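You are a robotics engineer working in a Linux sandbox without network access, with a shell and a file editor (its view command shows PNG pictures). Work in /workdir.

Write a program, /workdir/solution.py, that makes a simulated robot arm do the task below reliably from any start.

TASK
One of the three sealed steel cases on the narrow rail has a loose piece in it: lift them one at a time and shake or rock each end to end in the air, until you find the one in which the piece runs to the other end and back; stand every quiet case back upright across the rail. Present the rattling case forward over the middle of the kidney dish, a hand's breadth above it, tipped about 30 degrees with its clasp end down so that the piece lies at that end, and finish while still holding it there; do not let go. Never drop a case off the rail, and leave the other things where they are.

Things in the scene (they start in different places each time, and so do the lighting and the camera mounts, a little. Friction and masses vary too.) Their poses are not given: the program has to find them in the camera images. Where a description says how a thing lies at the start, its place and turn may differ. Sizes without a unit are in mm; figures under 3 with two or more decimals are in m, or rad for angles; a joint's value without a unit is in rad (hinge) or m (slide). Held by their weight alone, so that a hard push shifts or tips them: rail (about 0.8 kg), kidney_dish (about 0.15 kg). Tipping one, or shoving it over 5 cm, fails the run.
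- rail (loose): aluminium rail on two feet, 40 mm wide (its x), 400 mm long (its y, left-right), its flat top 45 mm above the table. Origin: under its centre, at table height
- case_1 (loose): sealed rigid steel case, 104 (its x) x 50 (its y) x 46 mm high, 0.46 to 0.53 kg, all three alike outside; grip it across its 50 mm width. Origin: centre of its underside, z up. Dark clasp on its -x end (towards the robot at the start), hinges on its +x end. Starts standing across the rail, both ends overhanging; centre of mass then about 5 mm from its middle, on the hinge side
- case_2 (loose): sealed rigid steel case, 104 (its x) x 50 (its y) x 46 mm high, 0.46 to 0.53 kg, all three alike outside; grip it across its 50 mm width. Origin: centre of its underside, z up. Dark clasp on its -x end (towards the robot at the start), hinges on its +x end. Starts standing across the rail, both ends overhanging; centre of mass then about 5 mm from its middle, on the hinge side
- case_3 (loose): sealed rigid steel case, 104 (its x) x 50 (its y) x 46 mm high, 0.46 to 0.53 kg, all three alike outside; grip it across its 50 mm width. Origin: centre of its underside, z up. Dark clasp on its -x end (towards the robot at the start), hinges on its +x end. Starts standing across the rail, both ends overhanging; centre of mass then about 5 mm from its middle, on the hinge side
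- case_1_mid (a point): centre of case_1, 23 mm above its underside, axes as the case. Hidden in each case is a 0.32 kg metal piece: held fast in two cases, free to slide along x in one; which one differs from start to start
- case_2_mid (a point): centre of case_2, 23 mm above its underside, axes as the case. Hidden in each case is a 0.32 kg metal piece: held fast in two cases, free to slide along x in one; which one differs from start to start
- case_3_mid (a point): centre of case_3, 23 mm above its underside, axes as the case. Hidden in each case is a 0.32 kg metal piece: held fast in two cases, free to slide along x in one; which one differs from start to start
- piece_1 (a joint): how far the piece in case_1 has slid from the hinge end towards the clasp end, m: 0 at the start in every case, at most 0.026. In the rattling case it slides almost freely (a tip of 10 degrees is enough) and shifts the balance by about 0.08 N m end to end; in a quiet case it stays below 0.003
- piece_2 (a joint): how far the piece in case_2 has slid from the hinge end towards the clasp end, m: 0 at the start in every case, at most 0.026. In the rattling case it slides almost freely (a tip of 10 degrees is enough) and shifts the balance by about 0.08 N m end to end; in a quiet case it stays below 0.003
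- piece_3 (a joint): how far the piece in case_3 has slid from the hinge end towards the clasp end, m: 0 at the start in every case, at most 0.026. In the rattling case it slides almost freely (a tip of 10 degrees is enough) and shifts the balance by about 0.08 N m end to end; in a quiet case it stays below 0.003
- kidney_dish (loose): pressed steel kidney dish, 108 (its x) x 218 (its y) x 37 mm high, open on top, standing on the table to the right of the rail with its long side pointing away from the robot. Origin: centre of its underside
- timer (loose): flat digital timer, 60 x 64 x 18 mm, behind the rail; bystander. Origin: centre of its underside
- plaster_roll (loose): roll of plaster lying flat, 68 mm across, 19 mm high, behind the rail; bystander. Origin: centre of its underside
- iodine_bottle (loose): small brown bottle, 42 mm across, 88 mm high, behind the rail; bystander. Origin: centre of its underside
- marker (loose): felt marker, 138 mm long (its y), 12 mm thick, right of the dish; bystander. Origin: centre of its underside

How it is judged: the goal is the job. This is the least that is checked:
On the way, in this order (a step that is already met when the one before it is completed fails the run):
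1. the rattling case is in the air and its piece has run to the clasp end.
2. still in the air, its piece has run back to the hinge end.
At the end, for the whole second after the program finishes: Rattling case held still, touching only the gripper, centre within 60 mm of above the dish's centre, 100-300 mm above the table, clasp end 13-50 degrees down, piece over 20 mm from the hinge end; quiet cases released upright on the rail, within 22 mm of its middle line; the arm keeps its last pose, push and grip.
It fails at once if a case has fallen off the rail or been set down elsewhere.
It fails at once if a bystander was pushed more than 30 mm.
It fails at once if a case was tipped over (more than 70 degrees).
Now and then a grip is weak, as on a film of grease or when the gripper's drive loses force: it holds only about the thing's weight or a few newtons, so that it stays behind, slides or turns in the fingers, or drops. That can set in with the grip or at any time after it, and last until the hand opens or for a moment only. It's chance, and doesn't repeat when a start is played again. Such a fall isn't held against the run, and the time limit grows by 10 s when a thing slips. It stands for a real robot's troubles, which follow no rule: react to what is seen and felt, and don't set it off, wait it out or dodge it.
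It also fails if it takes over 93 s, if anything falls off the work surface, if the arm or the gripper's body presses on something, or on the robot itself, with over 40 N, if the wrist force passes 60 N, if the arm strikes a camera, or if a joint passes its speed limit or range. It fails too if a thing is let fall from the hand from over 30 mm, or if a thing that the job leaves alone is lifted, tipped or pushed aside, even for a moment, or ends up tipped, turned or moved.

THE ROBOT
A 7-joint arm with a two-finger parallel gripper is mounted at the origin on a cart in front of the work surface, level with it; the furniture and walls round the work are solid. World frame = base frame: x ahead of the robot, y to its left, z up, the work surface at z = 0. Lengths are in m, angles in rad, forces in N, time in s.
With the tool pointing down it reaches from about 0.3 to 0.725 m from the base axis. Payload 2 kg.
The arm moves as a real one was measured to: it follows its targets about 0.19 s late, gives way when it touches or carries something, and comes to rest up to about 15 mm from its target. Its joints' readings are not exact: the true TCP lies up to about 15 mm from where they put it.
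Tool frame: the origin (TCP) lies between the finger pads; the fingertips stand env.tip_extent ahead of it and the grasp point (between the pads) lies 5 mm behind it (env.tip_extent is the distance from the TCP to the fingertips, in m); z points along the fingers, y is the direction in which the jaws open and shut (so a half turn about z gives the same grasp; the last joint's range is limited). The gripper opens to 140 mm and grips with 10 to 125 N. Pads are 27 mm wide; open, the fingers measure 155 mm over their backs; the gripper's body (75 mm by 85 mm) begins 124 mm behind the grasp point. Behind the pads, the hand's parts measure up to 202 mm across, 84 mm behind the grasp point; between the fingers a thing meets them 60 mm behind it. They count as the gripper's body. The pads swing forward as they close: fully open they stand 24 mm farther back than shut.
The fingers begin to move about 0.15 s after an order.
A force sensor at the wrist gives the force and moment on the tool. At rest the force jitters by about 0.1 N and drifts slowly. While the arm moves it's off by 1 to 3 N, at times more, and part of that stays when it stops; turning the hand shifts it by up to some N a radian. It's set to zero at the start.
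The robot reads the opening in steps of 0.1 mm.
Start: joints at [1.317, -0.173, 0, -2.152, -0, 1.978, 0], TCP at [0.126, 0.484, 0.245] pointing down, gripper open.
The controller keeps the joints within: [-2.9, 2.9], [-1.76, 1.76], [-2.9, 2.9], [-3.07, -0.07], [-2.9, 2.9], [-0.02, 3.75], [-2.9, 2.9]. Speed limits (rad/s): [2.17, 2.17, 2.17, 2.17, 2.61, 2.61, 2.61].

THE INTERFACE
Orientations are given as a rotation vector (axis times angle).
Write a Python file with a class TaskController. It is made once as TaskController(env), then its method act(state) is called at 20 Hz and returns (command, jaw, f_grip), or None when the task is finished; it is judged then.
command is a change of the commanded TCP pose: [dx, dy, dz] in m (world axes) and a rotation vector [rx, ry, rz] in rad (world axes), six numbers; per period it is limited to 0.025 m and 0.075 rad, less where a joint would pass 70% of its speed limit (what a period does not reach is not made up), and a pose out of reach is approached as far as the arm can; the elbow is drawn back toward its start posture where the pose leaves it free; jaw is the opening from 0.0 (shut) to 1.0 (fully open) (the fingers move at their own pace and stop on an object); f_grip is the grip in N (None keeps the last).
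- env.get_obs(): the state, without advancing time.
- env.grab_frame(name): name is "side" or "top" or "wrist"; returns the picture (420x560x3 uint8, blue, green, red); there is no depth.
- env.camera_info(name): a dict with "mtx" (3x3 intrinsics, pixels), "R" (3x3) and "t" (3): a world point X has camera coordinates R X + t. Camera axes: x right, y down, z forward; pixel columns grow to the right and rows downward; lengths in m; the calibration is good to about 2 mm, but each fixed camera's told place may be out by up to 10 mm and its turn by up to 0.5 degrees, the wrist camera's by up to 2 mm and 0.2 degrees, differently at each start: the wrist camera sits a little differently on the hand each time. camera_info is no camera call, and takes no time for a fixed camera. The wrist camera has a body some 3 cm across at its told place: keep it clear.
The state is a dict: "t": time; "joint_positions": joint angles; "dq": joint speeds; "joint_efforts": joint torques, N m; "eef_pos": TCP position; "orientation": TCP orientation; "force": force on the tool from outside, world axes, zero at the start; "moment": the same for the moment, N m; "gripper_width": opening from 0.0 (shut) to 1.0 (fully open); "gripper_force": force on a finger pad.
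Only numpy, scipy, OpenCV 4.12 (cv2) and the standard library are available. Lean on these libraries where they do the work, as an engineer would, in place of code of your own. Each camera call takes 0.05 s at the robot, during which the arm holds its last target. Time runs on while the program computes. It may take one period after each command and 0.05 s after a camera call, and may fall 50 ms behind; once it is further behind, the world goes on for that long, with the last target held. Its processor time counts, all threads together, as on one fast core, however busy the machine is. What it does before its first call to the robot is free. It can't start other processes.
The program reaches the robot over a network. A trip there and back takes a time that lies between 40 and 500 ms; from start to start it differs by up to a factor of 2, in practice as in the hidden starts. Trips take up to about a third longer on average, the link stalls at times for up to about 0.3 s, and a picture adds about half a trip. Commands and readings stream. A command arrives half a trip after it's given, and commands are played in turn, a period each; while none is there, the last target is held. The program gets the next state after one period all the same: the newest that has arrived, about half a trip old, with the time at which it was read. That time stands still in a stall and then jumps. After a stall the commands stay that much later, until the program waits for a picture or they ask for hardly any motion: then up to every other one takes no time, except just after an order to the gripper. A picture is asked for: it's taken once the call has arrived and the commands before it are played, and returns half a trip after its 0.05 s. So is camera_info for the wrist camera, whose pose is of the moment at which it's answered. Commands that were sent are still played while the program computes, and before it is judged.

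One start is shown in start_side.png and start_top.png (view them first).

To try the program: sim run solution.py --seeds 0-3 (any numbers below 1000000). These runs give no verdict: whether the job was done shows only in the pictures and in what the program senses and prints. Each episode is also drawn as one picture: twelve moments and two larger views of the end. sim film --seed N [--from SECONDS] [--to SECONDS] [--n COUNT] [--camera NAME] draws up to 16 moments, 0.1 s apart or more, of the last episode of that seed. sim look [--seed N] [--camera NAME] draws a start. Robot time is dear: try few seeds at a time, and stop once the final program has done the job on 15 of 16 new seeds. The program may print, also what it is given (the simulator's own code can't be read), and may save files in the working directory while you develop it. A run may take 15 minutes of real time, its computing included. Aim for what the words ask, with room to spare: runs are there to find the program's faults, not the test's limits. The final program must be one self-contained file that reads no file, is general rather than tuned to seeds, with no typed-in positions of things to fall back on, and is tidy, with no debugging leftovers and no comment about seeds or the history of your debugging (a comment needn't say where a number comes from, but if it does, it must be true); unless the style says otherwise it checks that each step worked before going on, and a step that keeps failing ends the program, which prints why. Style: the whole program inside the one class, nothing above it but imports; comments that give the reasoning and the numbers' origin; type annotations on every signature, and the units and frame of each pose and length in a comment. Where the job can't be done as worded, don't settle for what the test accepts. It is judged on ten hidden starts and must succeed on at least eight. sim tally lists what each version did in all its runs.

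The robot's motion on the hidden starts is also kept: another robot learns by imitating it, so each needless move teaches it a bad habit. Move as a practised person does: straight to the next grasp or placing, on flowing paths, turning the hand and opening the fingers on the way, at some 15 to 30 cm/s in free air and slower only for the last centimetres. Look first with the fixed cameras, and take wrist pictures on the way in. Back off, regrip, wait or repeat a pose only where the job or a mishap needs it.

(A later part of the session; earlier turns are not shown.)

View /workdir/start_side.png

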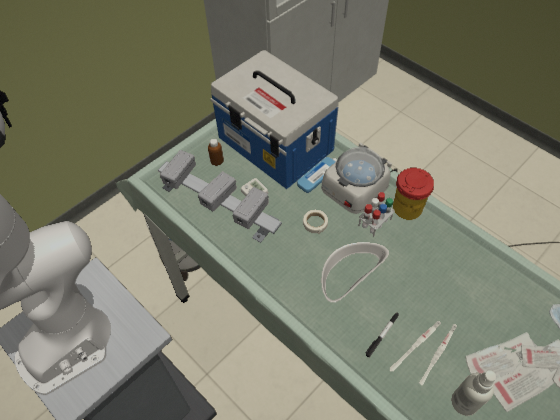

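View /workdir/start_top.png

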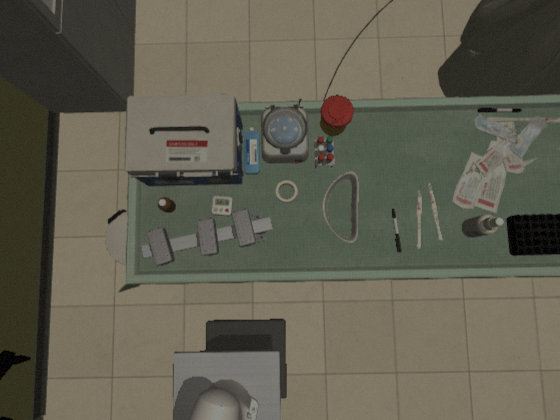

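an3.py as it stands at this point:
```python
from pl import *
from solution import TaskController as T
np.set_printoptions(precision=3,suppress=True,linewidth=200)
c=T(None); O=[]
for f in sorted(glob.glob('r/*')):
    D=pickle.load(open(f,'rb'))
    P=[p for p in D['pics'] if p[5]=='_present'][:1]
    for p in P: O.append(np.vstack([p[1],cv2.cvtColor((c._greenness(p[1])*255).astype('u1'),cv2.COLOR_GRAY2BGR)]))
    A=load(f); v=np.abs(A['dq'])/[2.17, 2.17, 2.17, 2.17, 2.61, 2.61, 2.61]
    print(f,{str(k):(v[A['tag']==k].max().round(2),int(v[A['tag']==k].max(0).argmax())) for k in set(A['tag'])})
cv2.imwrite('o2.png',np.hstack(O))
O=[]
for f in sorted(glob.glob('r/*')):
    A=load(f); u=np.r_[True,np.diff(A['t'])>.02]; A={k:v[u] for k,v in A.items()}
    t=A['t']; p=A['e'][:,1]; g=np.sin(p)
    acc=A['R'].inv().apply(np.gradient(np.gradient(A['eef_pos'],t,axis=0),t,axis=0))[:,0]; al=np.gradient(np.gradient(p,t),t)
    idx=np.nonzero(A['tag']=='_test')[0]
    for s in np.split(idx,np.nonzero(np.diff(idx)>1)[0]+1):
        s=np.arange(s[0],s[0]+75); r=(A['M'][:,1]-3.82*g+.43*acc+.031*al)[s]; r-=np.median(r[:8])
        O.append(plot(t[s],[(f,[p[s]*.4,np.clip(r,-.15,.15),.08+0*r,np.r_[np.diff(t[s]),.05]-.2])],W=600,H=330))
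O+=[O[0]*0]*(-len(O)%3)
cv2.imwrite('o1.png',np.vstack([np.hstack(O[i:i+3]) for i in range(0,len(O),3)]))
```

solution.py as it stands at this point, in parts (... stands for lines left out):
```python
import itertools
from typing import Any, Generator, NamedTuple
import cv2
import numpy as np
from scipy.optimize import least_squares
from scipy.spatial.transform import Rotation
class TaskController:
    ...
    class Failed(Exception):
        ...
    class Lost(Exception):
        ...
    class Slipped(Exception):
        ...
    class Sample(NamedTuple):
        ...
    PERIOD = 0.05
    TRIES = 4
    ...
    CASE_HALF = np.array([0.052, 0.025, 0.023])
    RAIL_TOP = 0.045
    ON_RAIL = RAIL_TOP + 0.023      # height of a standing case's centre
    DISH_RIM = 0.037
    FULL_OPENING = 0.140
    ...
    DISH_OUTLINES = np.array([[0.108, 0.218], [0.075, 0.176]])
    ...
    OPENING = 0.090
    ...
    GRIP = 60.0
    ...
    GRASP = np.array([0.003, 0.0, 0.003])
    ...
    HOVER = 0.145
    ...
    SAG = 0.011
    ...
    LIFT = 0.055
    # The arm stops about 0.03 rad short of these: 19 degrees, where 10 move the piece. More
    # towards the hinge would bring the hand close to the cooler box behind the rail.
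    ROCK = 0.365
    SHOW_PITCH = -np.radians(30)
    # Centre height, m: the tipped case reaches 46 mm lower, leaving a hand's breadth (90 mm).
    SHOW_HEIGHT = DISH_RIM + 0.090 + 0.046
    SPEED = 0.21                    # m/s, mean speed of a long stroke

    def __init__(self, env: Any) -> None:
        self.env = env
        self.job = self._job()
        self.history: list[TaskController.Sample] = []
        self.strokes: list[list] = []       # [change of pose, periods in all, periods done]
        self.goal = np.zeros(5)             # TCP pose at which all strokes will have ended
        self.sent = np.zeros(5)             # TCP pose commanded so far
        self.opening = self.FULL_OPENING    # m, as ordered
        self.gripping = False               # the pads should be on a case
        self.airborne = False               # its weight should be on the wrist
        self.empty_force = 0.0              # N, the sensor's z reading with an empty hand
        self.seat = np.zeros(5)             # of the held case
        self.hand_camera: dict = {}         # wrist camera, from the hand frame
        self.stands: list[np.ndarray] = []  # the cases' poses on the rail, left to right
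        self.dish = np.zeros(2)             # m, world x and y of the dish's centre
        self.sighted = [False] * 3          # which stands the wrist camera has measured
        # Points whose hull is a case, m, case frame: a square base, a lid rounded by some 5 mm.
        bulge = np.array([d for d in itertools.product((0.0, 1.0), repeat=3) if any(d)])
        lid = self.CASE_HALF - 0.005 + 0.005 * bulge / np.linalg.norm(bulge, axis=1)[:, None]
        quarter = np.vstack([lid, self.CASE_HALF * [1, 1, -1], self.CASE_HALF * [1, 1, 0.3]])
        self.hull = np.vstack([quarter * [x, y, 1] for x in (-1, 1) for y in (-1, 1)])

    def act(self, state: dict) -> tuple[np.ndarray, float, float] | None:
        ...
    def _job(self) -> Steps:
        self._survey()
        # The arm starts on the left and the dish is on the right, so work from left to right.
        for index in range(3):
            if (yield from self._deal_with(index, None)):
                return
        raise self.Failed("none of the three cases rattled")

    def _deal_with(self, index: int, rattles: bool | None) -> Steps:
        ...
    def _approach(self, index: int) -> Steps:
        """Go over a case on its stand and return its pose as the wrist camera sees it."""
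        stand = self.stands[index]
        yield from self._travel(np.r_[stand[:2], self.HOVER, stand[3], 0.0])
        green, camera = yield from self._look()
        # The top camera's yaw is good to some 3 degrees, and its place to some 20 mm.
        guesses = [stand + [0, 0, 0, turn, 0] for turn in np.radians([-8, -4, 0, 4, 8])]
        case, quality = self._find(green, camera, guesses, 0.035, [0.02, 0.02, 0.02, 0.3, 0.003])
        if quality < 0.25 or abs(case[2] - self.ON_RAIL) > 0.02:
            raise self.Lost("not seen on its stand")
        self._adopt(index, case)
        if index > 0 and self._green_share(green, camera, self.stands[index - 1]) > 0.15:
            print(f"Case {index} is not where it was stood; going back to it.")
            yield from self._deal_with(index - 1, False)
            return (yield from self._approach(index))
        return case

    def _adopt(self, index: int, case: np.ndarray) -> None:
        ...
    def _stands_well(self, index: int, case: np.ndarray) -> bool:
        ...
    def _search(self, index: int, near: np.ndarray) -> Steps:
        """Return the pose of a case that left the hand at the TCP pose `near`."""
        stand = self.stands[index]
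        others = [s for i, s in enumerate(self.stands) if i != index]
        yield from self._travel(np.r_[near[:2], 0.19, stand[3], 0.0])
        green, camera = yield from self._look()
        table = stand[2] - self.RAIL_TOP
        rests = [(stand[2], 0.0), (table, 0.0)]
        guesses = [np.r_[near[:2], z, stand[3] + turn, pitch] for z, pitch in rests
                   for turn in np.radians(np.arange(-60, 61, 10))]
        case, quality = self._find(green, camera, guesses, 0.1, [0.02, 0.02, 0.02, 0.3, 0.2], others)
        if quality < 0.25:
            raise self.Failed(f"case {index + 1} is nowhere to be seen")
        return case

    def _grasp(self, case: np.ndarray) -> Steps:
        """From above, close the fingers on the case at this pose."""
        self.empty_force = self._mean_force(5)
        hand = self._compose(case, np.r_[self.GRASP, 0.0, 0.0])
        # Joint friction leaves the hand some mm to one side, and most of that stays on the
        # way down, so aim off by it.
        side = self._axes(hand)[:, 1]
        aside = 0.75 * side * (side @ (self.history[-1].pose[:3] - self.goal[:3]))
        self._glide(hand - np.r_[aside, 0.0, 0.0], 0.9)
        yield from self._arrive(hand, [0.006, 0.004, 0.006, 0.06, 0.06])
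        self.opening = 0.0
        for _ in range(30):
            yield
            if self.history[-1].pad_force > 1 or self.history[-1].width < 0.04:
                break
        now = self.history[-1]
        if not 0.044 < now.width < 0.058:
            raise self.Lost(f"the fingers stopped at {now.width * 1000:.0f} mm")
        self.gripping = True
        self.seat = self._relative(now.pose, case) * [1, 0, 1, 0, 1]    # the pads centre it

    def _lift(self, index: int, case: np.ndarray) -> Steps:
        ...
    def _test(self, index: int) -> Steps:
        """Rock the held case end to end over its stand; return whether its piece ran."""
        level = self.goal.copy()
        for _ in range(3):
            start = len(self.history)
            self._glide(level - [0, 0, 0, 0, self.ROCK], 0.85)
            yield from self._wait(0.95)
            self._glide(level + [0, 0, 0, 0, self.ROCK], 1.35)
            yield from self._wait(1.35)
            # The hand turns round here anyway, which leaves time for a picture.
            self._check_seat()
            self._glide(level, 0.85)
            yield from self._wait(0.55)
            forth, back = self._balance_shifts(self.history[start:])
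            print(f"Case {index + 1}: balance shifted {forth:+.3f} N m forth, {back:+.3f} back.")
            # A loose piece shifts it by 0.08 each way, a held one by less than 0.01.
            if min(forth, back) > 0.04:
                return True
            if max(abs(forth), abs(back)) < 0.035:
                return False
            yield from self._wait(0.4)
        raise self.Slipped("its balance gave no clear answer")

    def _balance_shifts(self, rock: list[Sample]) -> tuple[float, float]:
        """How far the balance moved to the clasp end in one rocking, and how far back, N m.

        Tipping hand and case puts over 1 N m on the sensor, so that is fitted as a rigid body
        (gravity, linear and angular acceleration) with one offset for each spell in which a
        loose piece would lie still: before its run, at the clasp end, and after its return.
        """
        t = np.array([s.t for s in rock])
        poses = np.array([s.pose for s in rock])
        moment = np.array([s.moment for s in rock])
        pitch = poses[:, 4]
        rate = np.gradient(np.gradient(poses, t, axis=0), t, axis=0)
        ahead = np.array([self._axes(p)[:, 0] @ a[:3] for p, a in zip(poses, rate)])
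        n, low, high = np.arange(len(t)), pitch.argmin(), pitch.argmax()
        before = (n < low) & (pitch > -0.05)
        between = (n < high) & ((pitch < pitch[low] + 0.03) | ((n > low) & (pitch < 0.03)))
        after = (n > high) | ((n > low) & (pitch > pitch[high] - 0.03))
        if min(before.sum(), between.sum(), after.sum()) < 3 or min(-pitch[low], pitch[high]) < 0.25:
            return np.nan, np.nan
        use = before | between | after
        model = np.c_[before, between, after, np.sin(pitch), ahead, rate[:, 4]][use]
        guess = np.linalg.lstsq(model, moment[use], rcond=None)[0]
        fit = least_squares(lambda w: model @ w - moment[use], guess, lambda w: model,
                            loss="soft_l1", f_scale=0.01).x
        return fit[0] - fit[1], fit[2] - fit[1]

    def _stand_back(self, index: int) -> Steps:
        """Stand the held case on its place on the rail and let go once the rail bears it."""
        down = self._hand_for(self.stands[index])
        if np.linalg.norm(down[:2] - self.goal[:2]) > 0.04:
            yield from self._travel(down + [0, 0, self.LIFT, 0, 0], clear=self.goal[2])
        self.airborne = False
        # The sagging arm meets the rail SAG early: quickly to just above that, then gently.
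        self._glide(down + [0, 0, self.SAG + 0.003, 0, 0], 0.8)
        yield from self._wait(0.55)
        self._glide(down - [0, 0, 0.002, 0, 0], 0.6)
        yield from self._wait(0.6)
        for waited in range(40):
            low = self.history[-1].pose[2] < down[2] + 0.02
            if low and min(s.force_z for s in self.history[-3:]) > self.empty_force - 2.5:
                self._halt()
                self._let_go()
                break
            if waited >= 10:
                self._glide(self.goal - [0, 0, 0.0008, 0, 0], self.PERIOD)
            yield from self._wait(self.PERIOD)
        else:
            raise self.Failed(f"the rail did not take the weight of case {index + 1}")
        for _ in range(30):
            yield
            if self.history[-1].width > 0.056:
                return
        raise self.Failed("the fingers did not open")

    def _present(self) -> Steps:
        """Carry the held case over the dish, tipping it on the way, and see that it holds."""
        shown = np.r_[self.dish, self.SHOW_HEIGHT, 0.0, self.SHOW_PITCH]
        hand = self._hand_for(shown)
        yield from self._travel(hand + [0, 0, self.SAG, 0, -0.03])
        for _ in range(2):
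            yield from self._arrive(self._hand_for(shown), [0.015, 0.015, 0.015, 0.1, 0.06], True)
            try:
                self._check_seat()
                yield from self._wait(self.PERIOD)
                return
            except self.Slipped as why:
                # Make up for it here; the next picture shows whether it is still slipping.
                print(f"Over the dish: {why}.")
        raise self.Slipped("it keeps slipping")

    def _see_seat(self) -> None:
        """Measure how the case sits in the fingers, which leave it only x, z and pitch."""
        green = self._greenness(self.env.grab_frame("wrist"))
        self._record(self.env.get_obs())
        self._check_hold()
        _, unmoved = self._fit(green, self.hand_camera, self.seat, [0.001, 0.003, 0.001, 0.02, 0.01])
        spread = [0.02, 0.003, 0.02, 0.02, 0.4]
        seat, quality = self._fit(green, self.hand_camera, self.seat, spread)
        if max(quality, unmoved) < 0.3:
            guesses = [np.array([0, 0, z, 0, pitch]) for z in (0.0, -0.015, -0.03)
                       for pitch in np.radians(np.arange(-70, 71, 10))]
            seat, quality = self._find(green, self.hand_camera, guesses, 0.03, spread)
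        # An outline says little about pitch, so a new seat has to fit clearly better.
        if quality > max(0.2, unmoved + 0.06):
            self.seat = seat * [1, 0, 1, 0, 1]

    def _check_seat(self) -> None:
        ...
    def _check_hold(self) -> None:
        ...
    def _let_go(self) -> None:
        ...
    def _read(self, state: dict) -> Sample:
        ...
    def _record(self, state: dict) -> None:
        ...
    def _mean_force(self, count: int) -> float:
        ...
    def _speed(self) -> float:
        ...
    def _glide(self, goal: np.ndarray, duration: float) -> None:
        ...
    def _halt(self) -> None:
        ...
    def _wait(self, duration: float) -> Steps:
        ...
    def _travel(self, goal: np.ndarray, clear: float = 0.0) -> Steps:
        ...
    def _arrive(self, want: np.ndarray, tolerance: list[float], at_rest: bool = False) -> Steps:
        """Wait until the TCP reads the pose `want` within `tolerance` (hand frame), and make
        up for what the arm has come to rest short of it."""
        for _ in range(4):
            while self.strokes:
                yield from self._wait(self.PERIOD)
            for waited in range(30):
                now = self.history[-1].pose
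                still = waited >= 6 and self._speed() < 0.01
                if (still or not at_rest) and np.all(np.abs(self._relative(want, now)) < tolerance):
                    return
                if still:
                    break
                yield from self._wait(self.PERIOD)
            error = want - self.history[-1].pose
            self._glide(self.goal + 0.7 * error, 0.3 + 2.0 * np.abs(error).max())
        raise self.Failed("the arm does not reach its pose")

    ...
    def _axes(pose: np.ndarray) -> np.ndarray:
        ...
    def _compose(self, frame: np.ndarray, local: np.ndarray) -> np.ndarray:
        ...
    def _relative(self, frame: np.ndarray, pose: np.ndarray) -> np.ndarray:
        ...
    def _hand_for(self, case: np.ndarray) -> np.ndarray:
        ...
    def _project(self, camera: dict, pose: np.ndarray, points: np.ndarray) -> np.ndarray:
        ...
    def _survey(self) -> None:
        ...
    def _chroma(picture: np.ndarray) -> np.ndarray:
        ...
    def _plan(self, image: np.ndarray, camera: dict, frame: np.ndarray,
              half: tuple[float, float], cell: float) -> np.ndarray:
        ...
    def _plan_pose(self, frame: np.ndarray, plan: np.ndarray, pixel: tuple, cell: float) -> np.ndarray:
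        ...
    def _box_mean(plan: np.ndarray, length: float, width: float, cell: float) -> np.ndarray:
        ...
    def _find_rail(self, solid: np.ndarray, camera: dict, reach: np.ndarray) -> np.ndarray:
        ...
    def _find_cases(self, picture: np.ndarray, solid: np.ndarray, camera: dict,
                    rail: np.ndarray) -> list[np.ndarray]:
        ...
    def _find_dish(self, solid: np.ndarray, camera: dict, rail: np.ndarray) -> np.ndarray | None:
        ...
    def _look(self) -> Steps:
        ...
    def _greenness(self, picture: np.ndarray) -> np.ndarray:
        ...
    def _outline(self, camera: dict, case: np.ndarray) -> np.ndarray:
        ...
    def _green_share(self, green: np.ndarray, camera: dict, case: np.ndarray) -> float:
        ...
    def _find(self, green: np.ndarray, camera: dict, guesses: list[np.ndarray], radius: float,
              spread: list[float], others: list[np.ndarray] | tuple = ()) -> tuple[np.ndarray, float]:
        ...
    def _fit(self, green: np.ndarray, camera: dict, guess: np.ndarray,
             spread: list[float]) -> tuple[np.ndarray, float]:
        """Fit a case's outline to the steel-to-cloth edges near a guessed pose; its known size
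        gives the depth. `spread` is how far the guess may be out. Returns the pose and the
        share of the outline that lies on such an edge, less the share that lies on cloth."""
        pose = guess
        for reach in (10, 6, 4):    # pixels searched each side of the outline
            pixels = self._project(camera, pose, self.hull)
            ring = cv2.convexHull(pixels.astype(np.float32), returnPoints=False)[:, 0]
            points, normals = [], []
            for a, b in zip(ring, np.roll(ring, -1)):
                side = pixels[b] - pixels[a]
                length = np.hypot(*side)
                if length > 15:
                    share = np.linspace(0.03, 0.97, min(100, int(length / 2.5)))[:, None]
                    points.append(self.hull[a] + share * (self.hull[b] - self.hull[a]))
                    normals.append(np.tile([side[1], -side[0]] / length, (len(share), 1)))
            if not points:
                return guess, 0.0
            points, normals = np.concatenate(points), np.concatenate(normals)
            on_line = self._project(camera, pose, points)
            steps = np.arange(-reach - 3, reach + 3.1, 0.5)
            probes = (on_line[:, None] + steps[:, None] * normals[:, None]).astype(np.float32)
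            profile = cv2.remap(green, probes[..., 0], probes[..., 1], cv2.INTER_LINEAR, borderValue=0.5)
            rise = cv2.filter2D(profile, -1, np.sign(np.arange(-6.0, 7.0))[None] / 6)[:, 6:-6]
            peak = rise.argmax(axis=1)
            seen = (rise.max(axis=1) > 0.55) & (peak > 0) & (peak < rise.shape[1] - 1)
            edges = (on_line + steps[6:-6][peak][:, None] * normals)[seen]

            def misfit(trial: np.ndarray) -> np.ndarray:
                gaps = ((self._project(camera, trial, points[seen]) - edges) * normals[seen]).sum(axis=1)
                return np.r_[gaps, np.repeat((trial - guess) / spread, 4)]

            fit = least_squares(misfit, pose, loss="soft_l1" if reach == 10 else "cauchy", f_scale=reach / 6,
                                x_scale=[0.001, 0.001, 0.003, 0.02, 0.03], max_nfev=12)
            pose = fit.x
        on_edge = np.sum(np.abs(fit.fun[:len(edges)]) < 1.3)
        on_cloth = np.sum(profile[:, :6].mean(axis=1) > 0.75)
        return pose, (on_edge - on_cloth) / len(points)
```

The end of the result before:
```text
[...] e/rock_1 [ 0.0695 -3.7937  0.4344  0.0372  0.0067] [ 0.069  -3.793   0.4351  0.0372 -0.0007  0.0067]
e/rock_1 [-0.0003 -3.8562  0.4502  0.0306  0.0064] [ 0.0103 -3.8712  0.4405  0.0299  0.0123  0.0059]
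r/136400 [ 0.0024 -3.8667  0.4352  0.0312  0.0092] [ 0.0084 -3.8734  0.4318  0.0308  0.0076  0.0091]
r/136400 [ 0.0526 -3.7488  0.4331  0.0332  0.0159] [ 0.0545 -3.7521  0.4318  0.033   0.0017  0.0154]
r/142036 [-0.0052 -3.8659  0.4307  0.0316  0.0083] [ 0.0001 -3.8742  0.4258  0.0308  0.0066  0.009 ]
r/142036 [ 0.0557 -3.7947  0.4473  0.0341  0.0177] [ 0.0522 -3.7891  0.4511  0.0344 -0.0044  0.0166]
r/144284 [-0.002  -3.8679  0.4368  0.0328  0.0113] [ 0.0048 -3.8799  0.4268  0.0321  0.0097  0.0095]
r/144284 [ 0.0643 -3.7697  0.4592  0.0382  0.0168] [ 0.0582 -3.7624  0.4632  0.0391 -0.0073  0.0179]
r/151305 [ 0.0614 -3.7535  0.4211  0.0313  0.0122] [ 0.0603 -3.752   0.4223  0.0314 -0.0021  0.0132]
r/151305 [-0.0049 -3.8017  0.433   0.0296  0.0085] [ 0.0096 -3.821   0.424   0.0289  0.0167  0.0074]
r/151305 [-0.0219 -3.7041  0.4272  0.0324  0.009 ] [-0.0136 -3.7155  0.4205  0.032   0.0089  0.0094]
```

```bash
cd /workdir; python3 - <<'E'
s=open('solution.py').read()
def rep(a,b):
    global s
    assert s.count(a)==1,(a,s.count(a)); s=s.replace(a,b)
def between(a,b,new):
    global s
    i=s.index(a); j=s.index(b,i); s=s[:i]+new+s[j:]
rep("""        guess = np.linalg.lstsq(model, moment[use], rcond=None)[0]
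        fit = least_squares(lambda w: model @ w - moment[use], guess, lambda w: model,
                            loss="soft_l1", f_scale=0.01).x
""","""        # Further rows hold the fit near the measured rigid body, and the first and last
        # offsets near each other; each is worth two readings that are good to 0.02 N m.
        prior = np.zeros((4, 6))
        prior[:3, 3:] = np.diag(0.02 / self.BODY_SPREAD)
        prior[3, [0, 2]] = 1, -1
        guess = np.r_[np.full(3, np.median(moment[before])), self.BODY]
        model = np.vstack([model, prior, prior])
        wanted = np.r_[moment[use], prior @ guess, prior @ guess]
        fit = least_squares(lambda w: model @ w - wanted, guess, loss="soft_l1", f_scale=0.01).x
""")
rep("""    SPEED = 0.21 ""","""    # Wrist moment of the hand with a case, as measured, and how much that varies: N m per
    # sine of pitch, per m/s^2 along the hand's x and per rad/s^2 of pitch.
    BODY = np.array([-3.8, 0.43, 0.031])
    BODY_SPREAD = np.array([0.08, 0.02, 0.004])
    # Pixels of a case's outline that must lie on edges for it to count as seen; a case on
    # its stand was measured to give about twice as many.
    SEEN = 110
    SPEED = 0.21 """)
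rep("""            self._glide(level - [0, 0, 0, 0, self.ROCK], 0.85)
            yield from self._wait(0.95)
            self._glide(level + [0, 0, 0, 0, self.ROCK], 1.35)
            yield from self._wait(1.35)
""","""            self._glide(level - [0, 0, 0, 0, self.ROCK], 0.9)
            yield from self._wait(1.05)
            self._glide(level + [0, 0, 0, 0, self.ROCK], 1.4)
            yield from self._wait(1.4)
""")
rep("""            self._glide(level, 0.85)
            yield from self._wait(0.55)
""","""            self._glide(level, 0.9)
            yield from self._wait(0.65)
""")
between("            # A loose piece shifts it","            yield from self._wait(0.4)","""            # A loose piece was measured to read 0.05 to 0.08 each way, a held one -0.02 to 0.01.
            self.shifts[index] = np.nan_to_num(min(forth, back))
            if min(forth, back) > 0.035:
                return True
            if max(forth, back) < 0.02:
                return False
""")
rep("""        self.sighted = [""","""        self.shifts = np.zeros(3)           # N m, how far each case's balance was felt to shift
        self.sighted = [""")
rep("""        raise self.Failed("none of the three""","""        # One of them must have been misjudged: try the likeliest once more.
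        if (yield from self._deal_with(int(self.shifts.argmax()), None)):
            return
        raise self.Failed("none of the three""")
rep("""        shown = np.r_[self.dish, self.SHOW_HEIGHT, 0.0, self.SHOW_PITCH]
""","""        # Pointing it straight out along the arm keeps the tipped wrist from having to swivel.
        outwards = np.arctan2(self.dish[1], self.dish[0])
        shown = np.r_[self.dish, self.SHOW_HEIGHT, outwards, self.SHOW_PITCH]
""")
rep("if max(quality, unmoved) < 0.3:","if max(quality, unmoved) < 2 * self.SEEN:")
rep("if quality > max(0.2, unmoved + 0.06):","if quality > max(self.SEEN, unmoved + 35):")
s=s.replace("quality < 0.25","quality < self.SEEN")
rep("""gives the depth. `spread` is how far the guess may be out. Returns the pose and the
        share of the outline that lies on such an edge, less the share that lies on cloth.""","""gives the depth. `spread` is how far the guess may be out. Returns the pose and its
        quality: the pixels of outline that lie on such an edge, less those that lie on cloth.""")
rep("return pose, (on_edge - on_cloth) / len(points)","return pose, spacing * float(on_edge - on_cloth)")
rep("        pose = guess\n","        pose, spacing = guess, 2.5  # pixels between the points tried along the outline\n")
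rep("int(length / 2.5)","int(length / spacing)")
rep("""            error = want - self.history[-1].pose
            self._glide(self.goal + 0.7 * error, 0.3 + 2.0 * np.abs(error).max())
""","""            # Book the correction as motion that was lost, so that later goals keep it.
            error, goal = 0.75 * (want - self.history[-1].pose), self.goal
            self.goal, self.sent = goal - error, self.sent - error
            self._glide(goal, 0.3 + 3.0 * np.abs(error).max())
""")
between("    def _stand_back(","        for _ in range(30):\n            yield\n            if self.history[-1].width > 0.056",'''    def _stand_back(self, index: int) -> Steps:
        """Stand the held case on its place on the rail and let go once the rail bears it."""
        stand = self.stands[index]
        down = self._hand_for(stand)
        over = down + [0, 0, self.LIFT, 0, 0]
        lined_up = np.all(np.abs(over - self.goal) < [0.02, 0.02, 0.02, 0.1, 0.1])
        for _ in range(self.TRIES):
            if not lined_up:
                yield from self._travel(over + [0, 0, self.SAG, 0, 0], clear=self.goal[2])
                yield from self._arrive(over, [0.008, 0.008, 0.015, 0.06, 0.06])
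            yield from self._lower(down)
            # The centre of mass, 5 mm off the middle, must be well within the rail's 20 mm.
            off = self._relative(stand, self._compose(self.history[-1].pose, self.seat))
            if abs(off[0]) < 0.011 and abs(off[1]) < 0.025:
                break
            lined_up = False
        else:
            raise self.Failed(f"case {index + 1} does not come down on the middle of the rail")
        self._let_go()
''')
rep('''    def _present(self)''','''    def _lower(self, down: np.ndarray) -> Steps:
        """Lower the hand to the TCP pose `down`, or on until the weight is off the wrist."""
        self.airborne = False
        # The sagging arm meets the rail SAG early: quickly to just above that, then gently.
        self._glide(down + [0, 0, self.SAG + 0.003, 0, 0], 0.8)
        yield from self._wait(0.55)
        self._glide(down - [0, 0, 0.002, 0, 0], 0.6)
        yield from self._wait(0.6)
        for waited in range(45):
            if self._speed() < 0.03 and min(s.force_z for s in self.history[-3:]) > self.empty_force - 2.5:
                self._halt()
                return
            if waited >= 10:
                self._glide(self.goal - [0, 0, 0.0008, 0, 0], self.PERIOD)
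            yield from self._wait(self.PERIOD)
        raise self.Failed("the rail does not take the case's weight")

    def _present(self)''')
open('solution.py','w').write(s)
E
cat > off2.py <<'E'
import pickle,glob,numpy as np,time
from solution import TaskController as T
np.set_printoptions(precision=4,suppress=True,linewidth=200)
class Env:
    def grab_frame(s,n): return s.im
    def get_obs(s): return s.o
for f in sorted(glob.glob('r/*')):
    for n,im,cam,o,_,tag in pickle.load(open(f,'rb'))['pics'][1:]:
        if tag in('_test','_present'):
            e=Env(); e.im=im; e.o=o; c=T(e); c.hand_camera=cam; c.seat=np.array([-.003,0,-.0025,0,-.01]); Q=[]; F=c._fit
            def g(*a): r=F(*a); Q.append(r[1]); return r
            c._fit=g; t=time.time(); c._see_seat(); print(f,tag,c.seat,Q[:2],max(Q),round(time.time()-t,2))
E
python3 off2.py
```

```text
r/136400.pkl _test [-0.003   0.     -0.0025  0.     -0.01  ] [290.0, 300.0] 300.0 0.05
r/136400.pkl _test [-0.003   0.     -0.0025  0.     -0.01  ] [317.5, 305.0] 317.5 0.04
r/136400.pkl _present [-0.003   0.     -0.0025  0.     -0.01  ] [170.0, 157.5] 175.0 0.25
r/142036.pkl _test [-0.003   0.     -0.0025  0.     -0.01  ] [282.5, 285.0] 285.0 0.05
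r/142036.pkl _test [-0.003   0.     -0.0025  0.     -0.01  ] [285.0, 275.0] 285.0 0.06
r/142036.pkl _present [-0.003   0.     -0.0025  0.     -0.01  ] [100.0, 110.0] 110.0 0.29
r/142036.pkl _present [-0.003   0.     -0.0025  0.     -0.01  ] [162.5, 182.5] 190.0 0.31
r/144284.pkl _test [-0.003   0.     -0.0025  0.     -0.01  ] [307.5, 292.5] 307.5 0.04
r/144284.pkl _test [-0.003   0.     -0.0025  0.     -0.01  ] [317.5, 317.5] 317.5 0.05
r/144284.pkl _present [-0.003   0.     -0.0025  0.     -0.01  ] [160.0, 172.5] 172.5 0.28
r/144284.pkl _present [-0.003   0.     -0.0025  0.     -0.01  ] [230.0, 227.5] 230.0 0.05
r/144284.pkl _present [-0.003   0.     -0.0025  0.     -0.01  ] [150.0, 157.5] 162.5 0.26
r/144284.pkl _present [-0.003   0.     -0.0025  0.     -0.01  ] [222.5, 225.0] 225.0 0.05
r/144284.pkl _present [-0.003   0.     -0.0025  0.     -0.01  ] [147.5, 145.0] 157.5 0.25
r/144284.pkl _present [-0.003   0.     -0.0025  0.     -0.01  ] [225.0, 240.0] 240.0 0.04
r/144284.pkl _present [-0.003   0.     -0.0025  0.     -0.01  ] [147.5, 167.5] 167.5 0.25
r/144284.pkl _present [-0.003   0.     -0.0025  0.     -0.01  ] [210.0, 217.5] 220.0 0.27
r/151305.pkl _test [-0.003   0.     -0.0025  0.     -0.01  ] [290.0, 292.5] 292.5 0.05
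r/151305.pkl _test [-0.003   0.     -0.0025  0.     -0.01  ] [317.5, 305.0] 317.5 0.05
r/151305.pkl _test [-0.003   0.     -0.0025  0.     -0.01  ] [292.5, 287.5] 292.5 0.04
r/151305.pkl _test [-0.003   0.     -0.0025  0.     -0.01  ] [295.0, 295.0] 295.0 0.05
```

```bash
cd /workdir; sed -i 's/max(self.SEEN, unmoved + 35)/max(self.SEEN, 1.25 * unmoved + 25)/' solution.py; mkdir -p r0; mv r/* r0/; cat solution.py wrap.txt > dev.py; sim run dev.py --seeds 0,3,4,5,6,7 2>&1 || sim run dev.py --seeds 3-8
```

```text
seed 0: ran (22.54 s, 0.06 s of it while the program computed)
  peaks (forces smoothed over 0.04 s; joint_speed as a share of its limit): {'wrist_N': 10.28, 'joint_speed': 0.51}
  printed:
      3.7 find [ 0.5242  0.19    0.0696 -0.1494 -0.0001] 260.0
      8.7 seat [-0.0031  0.     -0.0018 -0.     -0.0067] 297.5 [-0.0045  0.0022 -0.0025  0.0039 -0.0143] 282.5
    Case 1: balance shifted -0.017 N m forth, -0.020 back.
      10.7 letgo [ 0.5207  0.1892  0.0704 -0.143   0.0229] 0.7
      12.8 find [ 0.4957  0.0671  0.069  -0.3175 -0.0001] 242.5
      17.9 seat [-0.0024  0.     -0.0025 -0.     -0.0138] 275.0 [-0.0039  0.002  -0.0052  0.0009 -0.0257] 280.0
    Case 2: balance shifted +0.048 N m forth, +0.046 back.
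      21.1 seat [-0.0024  0.     -0.0025 -0.     -0.0138] 237.5 [-0.0032  0.002  -0.0053  0.0076  0.0123] 235.0
    Presenting case 2 from the left.
    id 142036 end [ 0.5496 -0.2767  0.1726 -0.4687 -0.5004] dish [ 0.5571 -0.2808] seat [-0.0024  0.     -0.0025 -0.     -0.0138]
seed 3: ran (13.52 s, 0.11 s of it while the program computed)
  peaks (forces smoothed over 0.04 s; joint_speed as a share of its limit): {'wrist_N': 6.19, 'joint_speed': 0.48}
  printed:
      3.4 find [ 0.4706  0.1684  0.0684 -0.0529 -0.0002] 245.0
      8.4 seat [-0.0029 -0.     -0.0029  0.     -0.0048] 297.5 [-0.004   0.0016 -0.0034  0.0025 -0.0143] 285.0
    Case 1: balance shifted +0.042 N m forth, +0.050 back.
      12.1 seat [-0.0029 -0.     -0.0029  0.     -0.0048] 242.5 [-0.0046  0.0015 -0.0022  0.0036 -0.0194] 242.5
    Presenting case 1 from the left.
    id 151305 end [ 0.5594 -0.3023  0.1734 -0.4983 -0.5109] dish [ 0.5681 -0.3079] seat [-0.0029 -0.     -0.0029  0.     -0.0048]
seed 4: ran (14.52 s, 0.12 s of it while the program computed)
  peaks (forces smoothed over 0.04 s; joint_speed as a share of its limit): {'wrist_N': 6.28, 'joint_speed': 0.53}
  printed:
      3.9 find [ 0.5688  0.1365  0.0702 -0.2529 -0.    ] 212.5
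      9.4 seat [-0.0014  0.     -0.0032  0.     -0.0034] 255.0 [-0.0014  0.0017 -0.0052  0.0048 -0.0032] 267.5
    Case 1: balance shifted +0.063 N m forth, +0.057 back.
      13.1 seat [-0.0014  0.     -0.0032  0.     -0.0034] 265.0 [-0.0014  0.0016 -0.0047  0.0069  0.0012] 265.0
    Presenting case 1 from the left.
    id 142867 end [ 0.554  -0.3389  0.173  -0.5509 -0.512 ] dish [ 0.5637 -0.3459] seat [-0.0014  0.     -0.0032  0.     -0.0034]
seed 5: ran (17.58 s, 0.12 s of it while the program computed)
  peaks (forces smoothed over 0.04 s; joint_speed as a share of its limit): {'wrist_N': 7.07, 'joint_speed': 0.5}
  printed:
      3.7 find [ 0.5137  0.0968  0.0666 -0.2003 -0.0002] 212.5
      8.7 seat [-0.0025 -0.     -0.0024  0.     -0.006 ] 277.5 [-0.0036  0.0021 -0.0007  0.0025 -0.0096] 272.5
    Case 1: balance shifted +0.033 N m forth, +0.040 back.
      12.3 seat [-0.0025 -0.     -0.0024  0.     -0.006 ] 270.0 [-0.0033  0.0021 -0.001   0.0024 -0.019 ] 280.0
    Case 1: balance shifted +0.058 N m forth, +0.055 back.
      16.2 seat [-0.0025 -0.     -0.0024  0.     -0.006 ] 292.5 [-0.0045  0.0019  0.0004 -0.006  -0.0567] 300.0
    Presenting case 1 from the left.
    id 145573 end [ 0.5111 -0.3988  0.1722 -0.6651 -0.508 ] dish [ 0.5193 -0.4063] seat [-0.0025 -0.     -0.0024  0.     -0.006 ]
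seed 6: ran (22.66 s, 0.05 s of it while the program computed)
  peaks (forces smoothed over 0.04 s; joint_speed as a share of its limit): {'wrist_N': 9.01, 'joint_speed': 0.54}
  printed:
      3.7 find [ 0.528   0.1457  0.0746 -0.1014  0.    ] 232.5
      8.7 seat [-0.003   0.     -0.0031 -0.     -0.007 ] 295.0 [-0.0007  0.0022 -0.0064 -0.0016  0.0053] 285.0
    Case 1: balance shifted -0.022 N m forth, -0.025 back.
      10.7 letgo [ 0.5246  0.1451  0.0742 -0.0955  0.0229] -0.6
      12.7 find [ 0.5177  0.0081  0.071   0.0315 -0.0002] 240.0
      17.8 seat [-0.0018  0.     -0.0024  0.     -0.0143] 287.5 [-0.0017  0.0022 -0.0039  0.0082 -0.0029] 287.5
    Case 2: balance shifted +0.071 N m forth, +0.069 back.
      21.2 seat [-0.0018  0.     -0.0024  0.     -0.0143] 277.5 [-0.0029  0.002  -0.0025  0.0052 -0.0325] 277.5
    Presenting case 2 from the left.
    id 179513 end [ 0.5616 -0.3269  0.1732 -0.5071 -0.502 ] dish [ 0.5709 -0.3325] seat [-0.0018  0.     -0.0024  0.     -0.0143]
seed 7: ran (22.26 s, 0.17 s of it while the program computed)
  peaks (forces smoothed over 0.04 s; joint_speed as a share of its limit): {'wrist_N': 8.78, 'joint_speed': 0.51}
  printed:
      3.4 find [ 0.4998  0.1113  0.0679 -0.0388 -0.0001] 222.5
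      8.3 seat [-0.0017  0.     -0.0025  0.     -0.0071] 322.5 [-0.0024  0.0014 -0.0015  0.0103 -0.002 ] 325.0
    Case 1: balance shifted -0.026 N m forth, -0.034 back.
      10.3 letgo [ 0.4972  0.1105  0.0678 -0.0324  0.0201] -0.3
      12.4 find [ 0.4857 -0.0243  0.0684 -0.168  -0.0001] 232.5
      17.4 seat [-0.0023  0.     -0.0027 -0.     -0.0143] 230.0 [-0.0029  0.001  -0.0028 -0.0009 -0.0225] 237.5
    Case 2: balance shifted +0.052 N m forth, +0.055 back.
      20.8 seat [-0.0023  0.     -0.0027 -0.     -0.0143] 290.0 [-0.0031  0.0012 -0.0024  0.0003 -0.0405] 290.0
    Presenting case 2 from the left.
    id 171710 end [ 0.5334 -0.4213  0.1727 -0.6667 -0.5015] dish [ 0.5412 -0.4285] seat [-0.0023  0.     -0.0027 -0.     -0.0143]
seed 0 drawn, picture: /workdir/pics/film_25_0.png
seed 3 drawn, picture: /workdir/pics/film_25_3.png
seed 4 drawn, picture: /workdir/pics/film_25_4.png
seed 5 drawn, picture: /workdir/pics/film_25_5.png
seed 6 drawn, picture: /workdir/pics/film_25_6.png
seed 7 drawn, picture: /workdir/pics/film_25_7.png
6 run
```

View /workdir/pics/film_25_4.png

```bash
cd /workdir; sim film --seed 4 --from 8 --to 10 --n 6 --camera side; python3 pl.py r/142036.pkl r/145573.pkl; cp o1.png o3.png; python3 an3.py
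```

View /workdir/o3.png

View /workdir/o1.png

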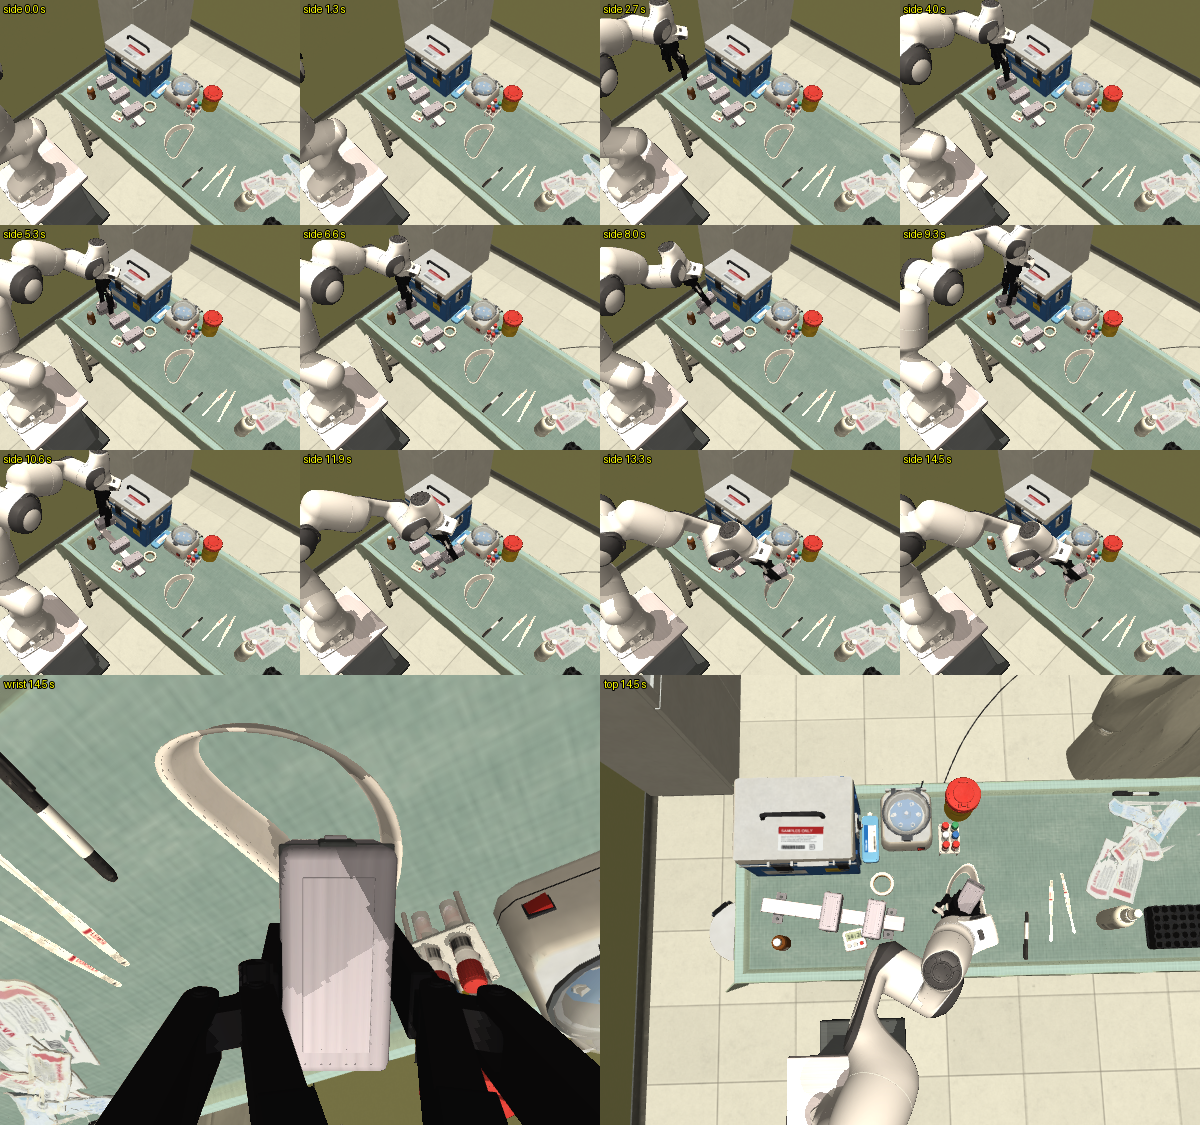

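```text
picture: /workdir/pics/part_0_4.png
r/142036.pkl {'_present': (np.float64(0.37), 3), '': (np.float64(0.02), 0), '_test': (np.float64(0.5), 3), '_grasp': (np.float64(0.15), 5), '_lift': (np.float64(0.14), 5), '_stand_back': (np.float64(0.4), 3), '_approach': (np.float64(0.2), 0)}
r/142867.pkl {'_present': (np.float64(0.43), 3), '': (np.float64(0.03), 0), '_test': (np.float64(0.53), 3), '_grasp': (np.float64(0.15), 1), '_lift': (np.float64(0.06), 5), '_approach': (np.float64(0.21), 0)}
r/145573.pkl {'_present': (np.float64(0.39), 3), '': (np.float64(0.03), 0), '_test': (np.float64(0.5), 3), '_grasp': (np.float64(0.16), 1), '_lift': (np.float64(0.14), 5), '_approach': (np.float64(0.23), 0)}
r/151305.pkl {'_present': (np.float64(0.38), 3), '': (np.float64(0.03), 2), '_test': (np.float64(0.48), 3), '_grasp': (np.float64(0.16), 1), '_lift': (np.float64(0.14), 5), '_approach': (np.float64(0.22), 0)}
r/171710.pkl {'_present': (np.float64(0.4), 3), '': (np.float64(0.02), 0), '_test': (np.float64(0.52), 3), '_grasp': (np.float64(0.17), 1), '_lift': (np.float64(0.16), 5), '_stand_back': (np.float64(0.4), 3), '_approach': (np.float64(0.25), 0)}
r/179513.pkl {'_present': (np.float64(0.42), 3), '': (np.float64(0.02), 0), '_test': (np.float64(0.53), 3), '_grasp': (np.float64(0.14), 5), '_lift': (np.float64(0.15), 5), '_stand_back': (np.float64(0.42), 3), '_approach': (np.float64(0.3), 6)}
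```

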